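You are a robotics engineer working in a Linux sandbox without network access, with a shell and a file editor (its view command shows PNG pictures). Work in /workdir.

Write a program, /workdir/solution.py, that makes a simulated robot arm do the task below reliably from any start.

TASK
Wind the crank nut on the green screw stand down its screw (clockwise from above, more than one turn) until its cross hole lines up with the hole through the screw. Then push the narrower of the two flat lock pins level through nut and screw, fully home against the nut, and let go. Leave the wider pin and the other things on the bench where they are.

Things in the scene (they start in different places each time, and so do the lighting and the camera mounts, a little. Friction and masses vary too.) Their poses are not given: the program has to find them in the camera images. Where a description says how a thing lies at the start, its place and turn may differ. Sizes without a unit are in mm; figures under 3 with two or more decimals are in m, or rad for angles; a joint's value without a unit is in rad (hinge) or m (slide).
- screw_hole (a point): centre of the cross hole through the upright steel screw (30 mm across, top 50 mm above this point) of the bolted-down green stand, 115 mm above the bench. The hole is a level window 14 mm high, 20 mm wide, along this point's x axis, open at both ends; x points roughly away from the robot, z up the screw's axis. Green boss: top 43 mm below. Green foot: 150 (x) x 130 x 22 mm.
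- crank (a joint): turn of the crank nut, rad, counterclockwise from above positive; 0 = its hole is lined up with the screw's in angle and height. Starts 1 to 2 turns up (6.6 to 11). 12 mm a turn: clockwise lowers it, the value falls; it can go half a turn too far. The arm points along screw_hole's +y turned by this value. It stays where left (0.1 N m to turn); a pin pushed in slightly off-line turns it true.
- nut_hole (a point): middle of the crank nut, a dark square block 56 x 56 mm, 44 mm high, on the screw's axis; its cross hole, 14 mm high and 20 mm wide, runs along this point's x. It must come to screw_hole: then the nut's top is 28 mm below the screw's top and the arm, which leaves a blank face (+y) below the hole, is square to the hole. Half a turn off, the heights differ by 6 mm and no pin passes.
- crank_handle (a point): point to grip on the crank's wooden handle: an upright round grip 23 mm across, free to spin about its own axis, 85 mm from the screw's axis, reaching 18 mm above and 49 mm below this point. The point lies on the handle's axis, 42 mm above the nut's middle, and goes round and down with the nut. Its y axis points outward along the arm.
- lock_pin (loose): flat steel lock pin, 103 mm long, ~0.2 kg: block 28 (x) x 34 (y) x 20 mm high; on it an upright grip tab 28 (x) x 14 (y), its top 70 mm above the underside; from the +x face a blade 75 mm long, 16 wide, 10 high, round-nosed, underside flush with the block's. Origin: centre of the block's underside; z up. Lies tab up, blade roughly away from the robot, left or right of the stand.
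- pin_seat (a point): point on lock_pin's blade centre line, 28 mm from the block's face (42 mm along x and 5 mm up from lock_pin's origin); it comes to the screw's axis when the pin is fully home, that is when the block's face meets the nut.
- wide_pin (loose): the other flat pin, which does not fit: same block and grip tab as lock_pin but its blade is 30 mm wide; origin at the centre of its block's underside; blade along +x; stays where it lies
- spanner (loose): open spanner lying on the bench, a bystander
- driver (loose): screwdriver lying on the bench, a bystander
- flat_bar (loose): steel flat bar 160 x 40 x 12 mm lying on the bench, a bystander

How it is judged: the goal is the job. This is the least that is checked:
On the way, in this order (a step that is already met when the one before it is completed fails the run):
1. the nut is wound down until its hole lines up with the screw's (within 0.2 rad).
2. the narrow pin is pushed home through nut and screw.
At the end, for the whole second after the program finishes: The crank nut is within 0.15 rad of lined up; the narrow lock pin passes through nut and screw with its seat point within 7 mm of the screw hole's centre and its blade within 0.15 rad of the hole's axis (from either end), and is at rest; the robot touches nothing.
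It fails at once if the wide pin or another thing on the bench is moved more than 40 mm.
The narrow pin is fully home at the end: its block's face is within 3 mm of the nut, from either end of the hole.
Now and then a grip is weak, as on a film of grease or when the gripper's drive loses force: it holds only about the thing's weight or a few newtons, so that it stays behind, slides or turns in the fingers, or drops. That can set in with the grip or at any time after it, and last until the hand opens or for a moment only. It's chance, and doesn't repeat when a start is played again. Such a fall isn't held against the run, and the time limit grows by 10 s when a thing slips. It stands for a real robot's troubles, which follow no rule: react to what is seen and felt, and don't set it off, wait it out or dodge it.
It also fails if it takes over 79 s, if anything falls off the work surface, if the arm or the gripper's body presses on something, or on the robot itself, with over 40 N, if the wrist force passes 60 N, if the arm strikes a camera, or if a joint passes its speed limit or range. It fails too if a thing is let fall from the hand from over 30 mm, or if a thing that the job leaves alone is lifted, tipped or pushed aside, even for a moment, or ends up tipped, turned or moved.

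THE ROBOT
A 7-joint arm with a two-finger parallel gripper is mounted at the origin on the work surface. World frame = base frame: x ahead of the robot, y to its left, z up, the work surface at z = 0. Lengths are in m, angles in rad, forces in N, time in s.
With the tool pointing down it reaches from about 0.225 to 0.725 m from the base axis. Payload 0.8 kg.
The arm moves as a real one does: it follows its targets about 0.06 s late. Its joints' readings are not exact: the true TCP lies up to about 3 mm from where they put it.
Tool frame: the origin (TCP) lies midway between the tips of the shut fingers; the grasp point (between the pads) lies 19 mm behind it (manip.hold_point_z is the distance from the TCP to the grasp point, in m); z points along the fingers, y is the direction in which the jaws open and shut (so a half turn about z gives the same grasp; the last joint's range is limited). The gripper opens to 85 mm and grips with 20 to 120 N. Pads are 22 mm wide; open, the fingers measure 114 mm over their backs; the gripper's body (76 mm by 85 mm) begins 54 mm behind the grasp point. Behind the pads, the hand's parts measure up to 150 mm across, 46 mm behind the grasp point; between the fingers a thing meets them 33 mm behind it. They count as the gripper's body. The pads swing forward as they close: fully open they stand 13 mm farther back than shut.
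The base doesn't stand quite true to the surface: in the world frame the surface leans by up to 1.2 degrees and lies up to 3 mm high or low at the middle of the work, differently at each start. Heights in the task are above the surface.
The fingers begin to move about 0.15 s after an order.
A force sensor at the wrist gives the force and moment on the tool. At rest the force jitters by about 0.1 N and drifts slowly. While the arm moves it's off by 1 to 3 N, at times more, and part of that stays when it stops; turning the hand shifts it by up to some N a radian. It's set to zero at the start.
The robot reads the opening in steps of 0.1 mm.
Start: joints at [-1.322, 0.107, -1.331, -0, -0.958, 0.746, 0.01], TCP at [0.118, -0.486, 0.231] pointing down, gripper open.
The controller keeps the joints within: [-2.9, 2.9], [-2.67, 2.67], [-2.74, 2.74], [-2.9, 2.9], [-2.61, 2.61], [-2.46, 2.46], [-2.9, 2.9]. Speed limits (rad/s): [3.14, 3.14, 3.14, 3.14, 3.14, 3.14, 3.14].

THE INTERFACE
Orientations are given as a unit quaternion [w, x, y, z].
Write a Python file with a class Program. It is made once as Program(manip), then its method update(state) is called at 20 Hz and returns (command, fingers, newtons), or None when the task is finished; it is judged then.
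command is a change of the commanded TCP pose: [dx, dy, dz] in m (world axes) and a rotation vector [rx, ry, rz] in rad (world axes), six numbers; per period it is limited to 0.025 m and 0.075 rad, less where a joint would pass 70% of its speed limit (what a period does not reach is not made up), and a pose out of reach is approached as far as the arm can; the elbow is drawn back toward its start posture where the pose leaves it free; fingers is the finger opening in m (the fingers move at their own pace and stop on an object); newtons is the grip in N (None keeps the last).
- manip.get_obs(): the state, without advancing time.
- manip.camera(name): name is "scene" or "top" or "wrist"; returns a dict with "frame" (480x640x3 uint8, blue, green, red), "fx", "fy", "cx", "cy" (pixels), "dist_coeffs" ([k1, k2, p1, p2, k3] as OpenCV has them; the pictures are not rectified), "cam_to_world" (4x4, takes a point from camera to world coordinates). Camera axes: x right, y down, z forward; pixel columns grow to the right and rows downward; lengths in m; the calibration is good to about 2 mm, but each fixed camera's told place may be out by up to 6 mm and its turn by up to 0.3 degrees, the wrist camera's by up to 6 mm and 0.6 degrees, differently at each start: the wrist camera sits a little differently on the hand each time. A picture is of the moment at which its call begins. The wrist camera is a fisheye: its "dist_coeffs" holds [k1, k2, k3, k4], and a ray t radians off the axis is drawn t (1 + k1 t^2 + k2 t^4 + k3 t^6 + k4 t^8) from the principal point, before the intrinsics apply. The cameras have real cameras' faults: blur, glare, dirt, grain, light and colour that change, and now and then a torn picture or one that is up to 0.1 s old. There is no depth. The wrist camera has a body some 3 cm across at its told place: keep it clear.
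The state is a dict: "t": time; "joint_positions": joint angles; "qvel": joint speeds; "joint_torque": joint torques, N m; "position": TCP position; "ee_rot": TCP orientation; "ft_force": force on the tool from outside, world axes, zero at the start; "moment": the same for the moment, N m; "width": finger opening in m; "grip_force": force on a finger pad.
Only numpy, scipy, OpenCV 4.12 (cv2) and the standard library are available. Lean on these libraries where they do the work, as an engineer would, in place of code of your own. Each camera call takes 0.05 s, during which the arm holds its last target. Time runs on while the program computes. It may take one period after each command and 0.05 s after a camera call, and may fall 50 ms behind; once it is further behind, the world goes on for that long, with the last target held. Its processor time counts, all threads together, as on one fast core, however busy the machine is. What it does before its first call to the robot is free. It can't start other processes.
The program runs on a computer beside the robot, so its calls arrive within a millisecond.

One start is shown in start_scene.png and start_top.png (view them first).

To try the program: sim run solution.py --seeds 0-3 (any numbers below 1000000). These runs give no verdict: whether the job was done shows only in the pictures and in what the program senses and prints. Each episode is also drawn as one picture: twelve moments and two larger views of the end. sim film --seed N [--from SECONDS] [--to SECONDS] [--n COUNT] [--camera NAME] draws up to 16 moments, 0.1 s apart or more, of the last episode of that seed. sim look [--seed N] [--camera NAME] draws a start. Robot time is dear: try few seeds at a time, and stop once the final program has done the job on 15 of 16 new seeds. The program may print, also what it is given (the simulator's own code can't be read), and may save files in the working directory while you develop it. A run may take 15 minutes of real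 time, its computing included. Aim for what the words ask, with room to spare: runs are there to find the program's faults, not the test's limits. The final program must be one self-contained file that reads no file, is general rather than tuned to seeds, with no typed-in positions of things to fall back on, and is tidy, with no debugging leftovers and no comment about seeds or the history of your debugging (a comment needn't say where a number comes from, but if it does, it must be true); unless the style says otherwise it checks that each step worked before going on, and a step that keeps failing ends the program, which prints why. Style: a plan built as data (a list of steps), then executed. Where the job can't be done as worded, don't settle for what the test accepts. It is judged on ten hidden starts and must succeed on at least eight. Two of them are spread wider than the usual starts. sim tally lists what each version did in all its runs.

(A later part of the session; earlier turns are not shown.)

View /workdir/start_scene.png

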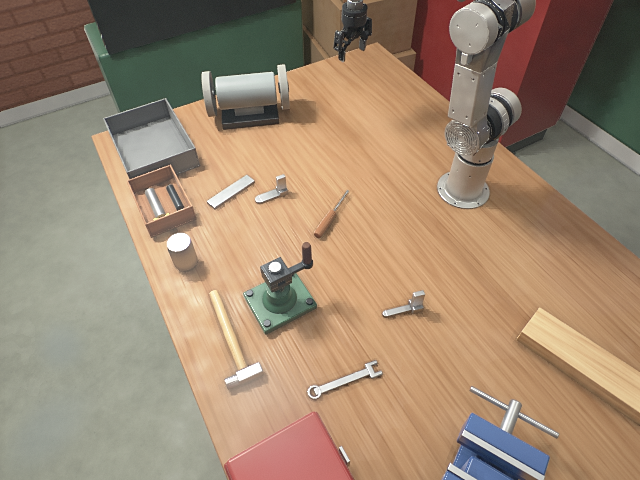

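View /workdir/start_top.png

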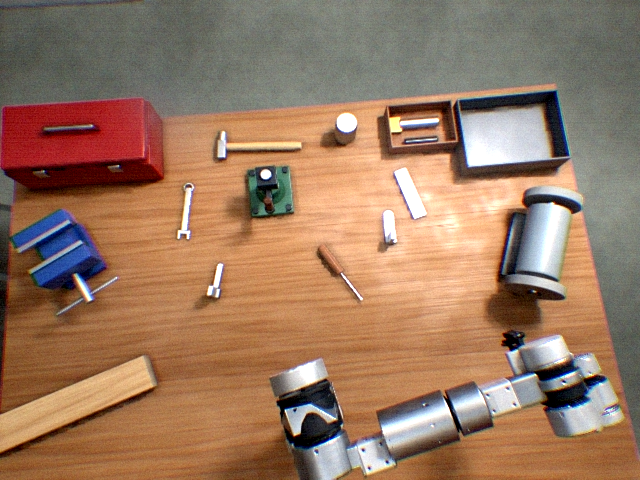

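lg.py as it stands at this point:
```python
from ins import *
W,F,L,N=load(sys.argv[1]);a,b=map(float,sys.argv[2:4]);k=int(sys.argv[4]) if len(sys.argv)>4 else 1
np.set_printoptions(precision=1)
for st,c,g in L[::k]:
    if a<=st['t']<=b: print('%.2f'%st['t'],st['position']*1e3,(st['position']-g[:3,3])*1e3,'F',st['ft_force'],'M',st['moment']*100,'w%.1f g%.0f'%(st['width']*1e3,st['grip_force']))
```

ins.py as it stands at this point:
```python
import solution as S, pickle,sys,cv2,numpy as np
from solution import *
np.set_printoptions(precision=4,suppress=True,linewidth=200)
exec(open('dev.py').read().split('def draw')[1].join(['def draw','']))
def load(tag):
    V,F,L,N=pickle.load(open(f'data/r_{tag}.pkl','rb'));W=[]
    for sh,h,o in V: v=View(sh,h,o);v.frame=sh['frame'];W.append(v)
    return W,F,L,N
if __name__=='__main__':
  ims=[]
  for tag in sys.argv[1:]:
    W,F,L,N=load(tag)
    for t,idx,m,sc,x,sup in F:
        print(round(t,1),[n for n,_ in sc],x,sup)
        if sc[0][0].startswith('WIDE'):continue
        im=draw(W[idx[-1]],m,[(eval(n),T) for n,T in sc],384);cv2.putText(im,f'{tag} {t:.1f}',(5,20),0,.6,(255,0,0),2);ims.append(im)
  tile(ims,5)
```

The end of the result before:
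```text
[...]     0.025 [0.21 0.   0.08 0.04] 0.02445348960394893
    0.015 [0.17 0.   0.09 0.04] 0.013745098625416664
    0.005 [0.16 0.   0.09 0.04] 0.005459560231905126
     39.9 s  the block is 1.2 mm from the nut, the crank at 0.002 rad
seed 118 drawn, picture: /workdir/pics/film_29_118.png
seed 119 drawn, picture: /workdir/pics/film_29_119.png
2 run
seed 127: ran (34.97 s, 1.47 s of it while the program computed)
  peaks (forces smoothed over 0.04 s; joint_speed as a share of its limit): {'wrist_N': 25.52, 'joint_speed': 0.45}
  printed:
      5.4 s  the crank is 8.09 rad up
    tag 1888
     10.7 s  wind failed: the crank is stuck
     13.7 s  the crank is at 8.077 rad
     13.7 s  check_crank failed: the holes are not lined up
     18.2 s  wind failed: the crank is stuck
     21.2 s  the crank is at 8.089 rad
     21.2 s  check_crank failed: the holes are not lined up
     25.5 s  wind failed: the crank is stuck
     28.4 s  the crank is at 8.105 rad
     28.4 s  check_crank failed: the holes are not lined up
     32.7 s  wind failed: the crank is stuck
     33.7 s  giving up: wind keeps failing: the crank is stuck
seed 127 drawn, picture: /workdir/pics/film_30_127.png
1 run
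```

```bash
cd /workdir; python3 lg.py 3033 8.6 10.3; echo; python3 lg.py 8206 9.8 11.7;echo; python3 lg.py 1888 9 11; python3 ins.py 3033 8206 1888 | cut -c1-170
```

View /workdir/a.png

View /workdir/pics/film_27_100.png

```text
8.64 [589.5 -18.9 156.7] [-0.  -0.3 -0.3] F [ 0.4  0.7 -0.1] M [ 2.9 -1.5 -0.2] w55.1 g0
8.69 [589.8 -18.9 157. ] [ 0.3 -0.4  0. ] F [0.7 0.9 0.2] M [ 2.5 -1.5 -0.1] w55.1 g0
8.74 [590.1 -19.  157.4] [ 0.5 -0.4  0.4] F [0.6 0.6 0.6] M [ 1.6 -2.  -1.1] w55.1 g0
8.79 [589.9 -19.  157.1] [ 0.4 -0.4  0.1] F [ 0.6  0.5 -0. ] M [ 3.2 -1.4  0.5] w55.1 g0
8.84 [589.7 -19.  156.8] [ 0.1 -0.4 -0.3] F [ 0.2  0.3 -0.3] M [ 2.8 -1.6  0.1] w55.1 g0
8.89 [589.7 -19.  156.9] [ 0.2 -0.4 -0.2] F [0.2 0.3 0. ] M [ 2.  -2.4  2. ] w55.1 g0
8.94 [590.  -19.1 157.2] [ 0.4 -0.5  0.2] F [0.3 1.  0.5] M [ 2.8 -1.1 -0.1] w55.1 g0
8.99 [590.  -19.1 157.3] [ 0.5 -0.5  0.2] F [0.5 1.  0.5] M [ 1.4 -2.2 -1.7] w55.1 g0
9.04 [589.8 -19.  156.9] [ 0.2 -0.4 -0.1] F [0.3 0.7 0.6] M [ 1.3 -1.   0.7] w55.1 g0
9.09 [589.7 -19.  156.8] [ 0.2 -0.5 -0.2] F [0.2 0.9 0.3] M [ 2.8 -1.7 -0.1] w55.1 g0
9.14 [590.  -19.1 157.1] [ 0.4 -0.5  0.1] F [0.2 0.6 0.1] M [ 2.  -0.7 -0.4] w49.1 g0
9.19 [590.1 -19.1 157.3] [ 0.6 -0.5  0.3] F [0.5 0.7 0.4] M [ 1.6 -2.3  1.5] w41.8 g0
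9.24 [590.  -19.  157.1] [ 0.4 -0.5  0. ] F [0.5 0.9 0.4] M [ 1.6 -0.3 -1. ] w34.3 g0
9.29 [589.9 -19.  156.8] [ 0.3 -0.5 -0.2] F [0.6 0.8 0.1] M [ 1.  -3.8 -1.6] w26.7 g0
9.34 [589.8 -20.2 157.2] [ 0.2 -1.5  0.2] F [-0.  -1.9 -2.2] M [-4.3  1.5 -2.6] w21.9 g41
9.39 [589.8 -20.2 157. ] [ 0.3 -1.5  0. ] F [0.1 0.  1.3] M [-13.   10.7  -0.3] w21.9 g41
9.44 [589.8 -20.1 157.1] [ 0.2 -1.4  0.1] F [ 0.1 -1.3 -0.8] M [-36.5   1.   -0.3] w21.9 g41
9.49 [589.8 -20.2 157. ] [ 0.3 -1.5  0. ] F [0.2 0.  1.1] M [-8.8  8.2 -1.5] w21.9 g41
9.54 [589.8 -20.1 157.1] [ 0.6 -0.7  0.1] F [ 0.2 -0.8 -0.3] M [-27.2   0.8   0.8] w21.9 g41
9.59 [589.8 -20.2 157.1] [1.3 0.8 0.1] F [ 0.4 -0.3  0.4] M [-17.5   4.1   1.5] w21.9 g41
9.64 [589.8 -20.2 157.1] [2.5 3.1 0.1] F [0.2 0.8 0.4] M [ 0.2  2.  -0.7] w21.9 g41
9.69 [589.8 -20.2 157.1] [4.2 6.  0.1] F [0.9 2.5 0.7] M [32.7 -5.8 -0.4] w21.9 g41
9.74 [589.7 -20.3 157.1] [6.4 9.5 0.2] F [2.3 6.2 0.2] M [ 84.7 -27.4  -0.9] w21.9 g41
9.79 [589.7 -20.4 157.2] [ 9.3 13.6  0.4] F [ 4.8 10.3 -0.7] M [145.9 -61.1  -3.4] w21.9 g41
9.84 [589.6 -20.6 157.3] [13.  18.   0.5] F [ 6.8 14.3 -1.4] M [211.  -97.1  -3.4] w21.9 g42
9.89 [589.6 -20.7 157.4] [6.5 8.9 0.3] F [10.6 19.1 -2.9] M [ 284.7 -143.1   -4.8] w21.9 g42
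9.94 [589.4 -20.8 157.8] [-0.2 -0.1  0.4] F [ 13.2  23.1 -11.5] M [ 338.5 -216.8   -3. ] w21.9 g41
9.99 [589.6 -20.4 157.4] [ 0.1  0.3 -0. ] F [ 7.7  9.2 -1.2] M [ 104.7 -101.4   -4.2] w21.9 g42
10.04 [589.8 -20.1 157.1] [ 0.2  0.5 -0.3] F [ 1.4 -1.2  3.6] M [-54.7  -0.4   1.3] w21.9 g42
10.09 [589.8 -20.2 157.1] [ 0.2  0.5 -0.3] F [ 0.8  0.8 -0.3] M [ -1.2 -10.    0.1] w21.9 g42
10.14 [589.8 -20.3 157. ] [ 0.2  0.4 -0.4] F [0.9 2.7 0.8] M [ 40.7 -13.1  -0.4] w21.9 g42
10.19 [589.7 -20.2 157.1] [ 0.2  0.5 -0.3] F [ 1.2  1.3 -1. ] M [  7.1 -19.6   0.8] w21.9 g42
10.24 [589.8 -20.3 157.1] [ 0.2  0.4 -0.3] F [1.2 2.9 0.2] M [ 37.5 -21.5  -1.2] w21.9 g42
10.29 [589.7 -20.2 157.1] [ 0.2  0.4 -0.3] F [ 1.5  2.7 -0.8] M [ 31.1 -26.3  -1.1] w21.9 g42

9.82 [607.2 -70.3 155.5] [ 0.3 -1.   1.2] F [-0.7 -0.6  0.6] M [ 4.6 15.6 -3. ] w49.1 g0
9.88 [607.3 -70.3 155.6] [ 0.3 -1.   1.2] F [-0.5 -0.4  0.4] M [ 6.8 19.3 -2.5] w41.8 g0
9.93 [607.9 -67.1 156.1] [0.9 2.  1.8] F [0.1 5.9 3. ] M [109.2  12.4  30.5] w34.3 g3
9.97 [608.5 -63.4 156.6] [1.5 5.3 2.3] F [-0.5 11.2  4. ] M [194.3   0.9  52.6] w26.8 g6
10.03 [608.9 -61.4 156.9] [1.9 6.9 2.6] F [-0.5  9.7  3.7] M [133.7  10.4  44.2] w22.2 g40
10.07 [608.9 -61.5 156.9] [1.8 6.4 2.5] F [-1.2 10.8  6.4] M [187.5   5.6  55.5] w22.2 g40
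10.12 [608.9 -61.4 156.9] [1.8 6.2 2.5] F [-1.1  7.9  4.8] M [127.2   6.7  38.4] w22.2 g40
10.18 [608.9 -61.4 156.9] [1.8 5.9 2.5] F [-1.6  8.4  6.4] M [141.2  10.9  42.3] w22.2 g40
10.22 [608.9 -61.4 156.9] [1.8 5.6 2.5] F [-1.   7.4  5.3] M [123.7  12.   36.1] w22.2 g40
10.28 [608.9 -61.4 156.9] [1.7 5.3 2.5] F [-1.1  7.9  5.8] M [125.4  10.5  36.9] w22.2 g40
10.32 [608.9 -61.4 156.9] [1.7 5.1 2.5] F [-1.3  7.   5.7] M [118.   13.9  34.8] w22.2 g40
10.38 [608.9 -61.4 156.9] [1.7 4.8 2.5] F [-1.3  6.8  5.7] M [115.   12.7  35.3] w22.2 g40
10.43 [608.9 -61.4 156.9] [1.7 4.6 2.5] F [-1.3  6.5  5.8] M [110.4  12.5  31.4] w22.2 g40
10.47 [608.9 -61.4 156.9] [1.7 4.4 2.6] F [-1.4  6.2  5.9] M [105.9  13.7  32. ] w22.2 g40
10.53 [608.9 -61.4 156.9] [1.7 4.2 2.6] F [-1.4  6.   5.7] M [102.8  12.7  30.1] w22.2 g40
10.57 [608.9 -61.4 156.9] [1.7 4.  2.6] F [-1.5  5.8  5.6] M [99.5 14.1 29.5] w22.2 g40
10.62 [608.9 -61.4 156.9] [1.6 3.8 2.6] F [-1.6  5.6  5.6] M [96.4 16.5 28.3] w22.2 g40
10.68 [608.9 -61.3 156.9] [1.6 3.6 2.6] F [-1.5  5.3  5.4] M [93.7 16.3 26.2] w22.2 g40
10.72 [608.9 -61.3 156.9] [1.6 3.4 2.6] F [-1.5  5.1  5.6] M [87.3 17.4 23.8] w22.2 g40
10.78 [608.9 -61.3 156.9] [1.6 3.2 2.6] F [-1.4  4.9  5.5] M [86.3 16.7 23.6] w22.2 g40
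10.82 [608.9 -61.3 156.9] [1.8 2.4 2.5] F [-1.5  4.7  5.4] M [84.9 15.7 24.8] w22.2 g39
10.88 [608.9 -61.3 156.9] [2.1 0.7 2.4] F [-1.3  4.4  5.3] M [81.9 15.4 22.7] w22.2 g39
10.93 [608.9 -61.3 157. ] [ 2.5 -1.7  2.4] F [-0.9  3.2  3.7] M [61.2 17.8 16.2] w22.2 g39
10.97 [609.  -61.3 157. ] [ 3.  -5.1  2.6] F [-0.1  1.5  2.6] M [35.6 14.1  6.5] w22.2 g39
11.03 [609.  -61.2 157.1] [ 3.3 -9.2  2.8] F [ 1.  -2.   1.5] M [-11.2  -0.9  -8.5] w22.1 g39
11.07 [609.  -61.1 157.1] [  3.4 -14.2   3. ] F [ 2.1 -6.6  0.8] M [-75.8 -18.3 -30.6] w22.1 g39
11.12 [609.  -60.9 157.2] [  3.  -20.    3.2] F [  3.7 -13.3   0.2] M [-165.4  -32.2  -62.7] w22.1 g39
11.18 [609.  -60.8 157.2] [  2.1 -26.5   3.4] F [  3.5 -19.3  -0.3] M [-261.7  -36.7  -95.6] w22.1 g39
11.22 [609.  -60.6 157.3] [  1.1 -13.2   1.7] F [  3.  -26.8  -0.9] M [-367.6  -33.8 -133.1] w22.1 g40
11.28 [609.  -60.4 157.3] [0.  0.2 0.1] F [  3.  -33.2  -1.9] M [-478.5  -27.9 -169.1] w22.2 g41
11.32 [609.  -60.9 157.3] [-0.  -0.4  0. ] F [  2.2 -10.9  -0.5] M [-93.2 -23.1 -48.9] w22.1 g40
11.38 [608.9 -61.4 157.2] [-0.1 -0.8 -0.1] F [1.  4.5 1.4] M [126.7 -13.1  28.2] w22.1 g40
11.43 [608.9 -61.3 157.2] [-0.1 -0.7 -0.1] F [ 1.2  1.9 -0.6] M [ 46.2 -11.4   8.1] w22.1 g40
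11.47 [608.9 -61.2 157.2] [-0.1 -0.7 -0.1] F [ 1.6  0.6 -1. ] M [ 28.3 -12.6   3.7] w22.1 g40
11.53 [608.9 -61.2 157.2] [-0.1 -0.6 -0.1] F [ 1.9 -0.1 -1.5] M [ 21.  -17.2  -0.9] w22.1 g40
11.57 [608.9 -61.2 157.2] [-0.1 -0.6 -0. ] F [ 2.4 -0.9 -2.6] M [ 12.7 -21.4  -2.3] w22.1 g40
11.62 [608.9 -61.2 157.3] [-0.1 -0.6 -0. ] F [ 2.3 -1.2 -2.9] M [  5.7 -21.9  -6.4] w22.1 g40
11.68 [607.2 -61.  156.9] [-1.8 -0.5 -0.4] F [-1.8 -0.2 -0.2] M [ 7.8 26.6 -2.5] w28.0 g0

9.00 [432.  -41.7 150.7] [-0.1 -0.2  0.4] F [ 0.  -0.5 -0.2] M [-1.5 -2.8  1.8] w55.1 g0
9.05 [432.1 -41.7 150.7] [ 0.  -0.2  0.4] F [ 0.2 -0.3 -0.3] M [0.5 0.1 0.4] w49.1 g0
9.10 [432.  -41.7 150.6] [-0.1 -0.2  0.2] F [ 0.2 -0.3 -0.3] M [ 1.7 -2.1  0.1] w41.8 g0
9.15 [431.8 -39.9 150.8] [-0.3  1.4  0.4] F [-0.1  5.4  2.8] M [89.4  7.9  1.2] w34.3 g2
9.20 [432.4 -36.3 151.3] [0.3 4.7 1. ] F [-1.3  8.5  4.1] M [157.5   5.8  -2. ] w26.8 g4
9.25 [432.7 -34.4 151.6] [0.6 6.2 1.2] F [-0.4  9.8  5.4] M [122.6  15.8   1.2] w22.1 g40
9.30 [432.7 -34.4 151.6] [0.6 5.8 1.2] F [-0.4  9.2  5.2] M [152.3   7.4  -2.3] w22.1 g40
9.35 [432.7 -34.4 151.6] [0.6 5.5 1.2] F [-0.7  7.5  5.1] M [119.1   9.9  -1.7] w22.1 g40
9.40 [432.7 -34.4 151.6] [0.6 5.3 1.3] F [-0.7  7.1  5.1] M [110.1  10.9  -2. ] w22.1 g40
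9.45 [432.7 -34.3 151.6] [0.6 5.  1.3] F [-0.5  6.4  4.8] M [95.7 11.1 -3.1] w22.1 g40
9.50 [432.7 -34.3 151.6] [0.6 4.8 1.3] F [-0.6  5.9  4.6] M [90.8 12.2 -1.9] w22.1 g40
9.55 [432.7 -34.3 151.6] [0.6 4.6 1.3] F [-0.4  5.5  4.4] M [86.3 11.7 -1.9] w22.1 g40
9.60 [432.7 -34.3 151.7] [0.6 4.4 1.3] F [-0.3  5.3  4.4] M [83.4 11.4 -1.7] w22.1 g40
9.65 [432.7 -34.3 151.7] [0.6 4.2 1.3] F [-0.4  5.1  4.1] M [79.6 12.4 -1.9] w22.1 g40
9.70 [432.7 -34.3 151.7] [0.6 4.  1.3] F [-0.5  5.1  4. ] M [74.7 11.4 -2.4] w22.1 g40
9.75 [432.7 -34.3 151.7] [0.6 3.8 1.3] F [-0.4  4.6  4. ] M [70.3 11.2 -2. ] w22.1 g40
9.80 [432.7 -34.3 151.7] [0.6 3.7 1.3] F [-0.4  4.4  3.8] M [67.8 12.  -1.2] w22.1 g40
9.85 [432.7 -34.3 151.7] [0.6 3.5 1.3] F [-0.4  4.5  4. ] M [77.3 11.  -2.5] w22.1 g39
9.90 [432.7 -34.3 151.7] [0.6 3.3 1.3] F [-0.5  4.8  4.5] M [82.1 11.2 -1.8] w22.1 g39
9.95 [432.7 -34.3 151.7] [0.6 3.1 1.3] F [-0.4  4.7  4.3] M [81.6 11.8 -0.9] w22.1 g39
10.00 [432.7 -34.3 151.7] [0.6 2.9 1.3] F [-0.5  4.4  4.5] M [77.6 11.5 -1.4] w22.1 g39
10.05 [432.7 -34.3 151.7] [1.1 2.2 1.2] F [-0.5  4.2  4.5] M [75.  12.6  0. ] w22.1 g39
10.10 [432.7 -34.3 151.7] [1.9 0.7 1.1] F [-0.5  4.7  4.9] M [84.3 10.9 -1.3] w22.1 g39
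10.15 [432.7 -34.3 151.7] [ 3.1 -1.5  1.1] F [0.2 4.  4.1] M [70.3  0.2 -1.1] w22.1 g39
10.20 [432.7 -34.2 151.7] [ 4.6 -4.5  1.2] F [1.3 2.2 2.6] M [ 44.7 -20.4  -2.1] w22.1 g39
10.25 [432.7 -34.2 151.8] [ 6.4 -8.3  1.4] F [ 2.9 -1.2  1.7] M [ -0.9 -37.4   1.5] w22.1 g39
10.30 [432.7 -34.1 151.9] [  8.2 -13.    1.6] F [ 5.1 -6.4  0.6] M [-75.5 -69.9   3.9] w22.1 g39
10.35 [432.7 -33.9 152. ] [ 10.  -18.5   1.8] F [  7.4 -12.4  -1.3] M [-167.5 -104.1    3.7] w22.1 g39
10.40 [432.8 -33.7 152.1] [ 5.  -9.2  1. ] F [ 10.  -19.3  -3. ] M [-268.4 -131.1    5.1] w22.1 g39
10.45 [432.8 -33.6 152.3] [0.1 0.1 0.2] F [ 10.9 -24.3  -9.4] M [-372.  -167.     4.6] w22.1 g40
10.50 [432.8 -34.  152.1] [ 0.  -0.3 -0. ] F [ 6.4 -7.9 -1.7] M [-69.3 -96.1   3. ] w22.1 g40
10.55 [432.7 -34.3 151.7] [-0.1 -0.6 -0.4] F [2.  2.4 3.8] M [ 85.6 -27.3   0.1] w22.1 g41
10.60 [432.7 -34.3 151.8] [-0.1 -0.5 -0.3] F [1.6 0.9 1. ] M [ 40.8 -36.7   0.3] w22.1 g40
10.65 [432.7 -34.3 151.8] [-0.1 -0.5 -0.3] F [2.2 0.8 1.2] M [ 28.8 -39.8   0.8] w22.1 g40
10.70 [432.7 -34.3 151.8] [-0.1 -0.5 -0.3] F [2.3 0.7 0.9] M [ 28.8 -43.6  -0.4] w22.1 g40
10.75 [432.7 -34.3 151.8] [-0.1 -0.5 -0.2] F [2.5 0.6 0.2] M [ 27.4 -47.2   0.6] w22.1 g40
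10.80 [432.7 -34.3 151.9] [-0.1 -0.5 -0.2] F [ 2.5  0.5 -0.4] M [ 22.7 -49.    1.8] w22.1 g40
10.85 [430.4 -34.7 151.6] [-2.4 -1.  -0.5] F [-0.2 -1.1  0.2] M [-1.3  5.2  1.7] w28.0 g0
10.90 [429.  -34.9 151.3] [-3.8 -1.1 -0.8] F [-0.7 -1.2 -0.4] M [-5.1  6.7 -0. ] w35.3 g0
10.95 [429.8 -34.2 151.4] [-2.9 -0.5 -0.7] F [ 0.6 -0.4 -0.4] M [ 2.8 -6.2  0.7] w42.8 g0
11.00 [429.8 -34.4 151.7] [-3.  -0.6 -1.6] F [ 0.1 -0.2 -0.3] M [-0.9  0.4 -0.3] w49.3 g0
5.4 ['STAND', 'CRANK'] [ 0.0053  0.0041 -0.0015 -0.0101  0.0084 -0.0055  0.0064  0.0015  0.0016 -0.0032 -0.0014  0.0015 -0.0014 -0.0051] [0.7567 0.7413]
13.3 ['STAND', 'CRANK'] [-0.0009  0.0008  0.0004  0.0023 -0.0003  0.0008  0.0078  0.0017  0.0001 -0.      0.     -0.      0.0004  0.    ] [0.8243 0.7453]
21.4 ['STAND', 'CRANK'] [-0.0001  0.0001  0.0002  0.0009 -0.0004  0.0002  0.0078  0.0015  0.      0.     -0.     -0.0001  0.0001 -0.    ] [0.7947 0.7367]
29.3 ['STAND', 'CRANK'] [ 0.      0.     -0.0001  0.0007 -0.0002 -0.001   0.009   0.0016  0.      0.     -0.     -0.0001  0.0001 -0.0001] [0.8077 0.7159]
6.1 ['STAND', 'CRANK'] [ 0.008   0.0007  0.0012 -0.0081 -0.0153  0.0152  0.0085  0.0015  0.0006 -0.0046 -0.0011 -0.0023 -0.0036  0.0006] [0.7275 0.7805]
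14.3 ['STAND', 'CRANK'] [-0.     -0.0001  0.0001 -0.0013  0.0008 -0.0001  0.0143  0.0017 -0.      0.      0.      0.0001 -0.0001 -0.    ] [0.8235 0.748 ]
21.5 ['STAND', 'CRANK'] [-0.     -0.      0.     -0.0005  0.0006  0.0009  0.0125  0.0018 -0.      0.      0.      0.     -0.      0.0001] [0.83   0.7488]
28.8 ['STAND', 'CRANK'] [-0.0001 -0.0001  0.0002 -0.0005  0.0004  0.0003  0.013   0.0015 -0.      0.      0.      0.     -0.      0.    ] [0.8235 0.7508]
5.3 ['STAND', 'CRANK'] [ 0.0032 -0.0007 -0.0026  0.0015 -0.0095  0.0226 -0.0464  0.0014  0.0019 -0.0023 -0.004  -0.0041  0.0043 -0.0013] [0.748  0.7569]
13.6 ['STAND', 'CRANK'] [-0.0003 -0.0005 -0.001  -0.0008 -0.0005 -0.0003 -0.006   0.0021 -0.      0.     -0.0001 -0.0001 -0.0001  0.0001] [0.8251 0.6734]
21.1 ['STAND', 'CRANK'] [ 0.0001 -0.0001 -0.0006 -0.001  -0.0002 -0.0002  0.0059  0.0023 -0.      0.     -0.     -0.0001 -0.0001  0.    ] [0.7977 0.7318]
28.4 ['STAND', 'CRANK'] [-0.0001 -0.      0.     -0.0001 -0.0003 -0.0005 -0.0286  0.0023 -0.      0.      0.     -0.0001  0.      0.0001] [0.8031 0.699 ]
```

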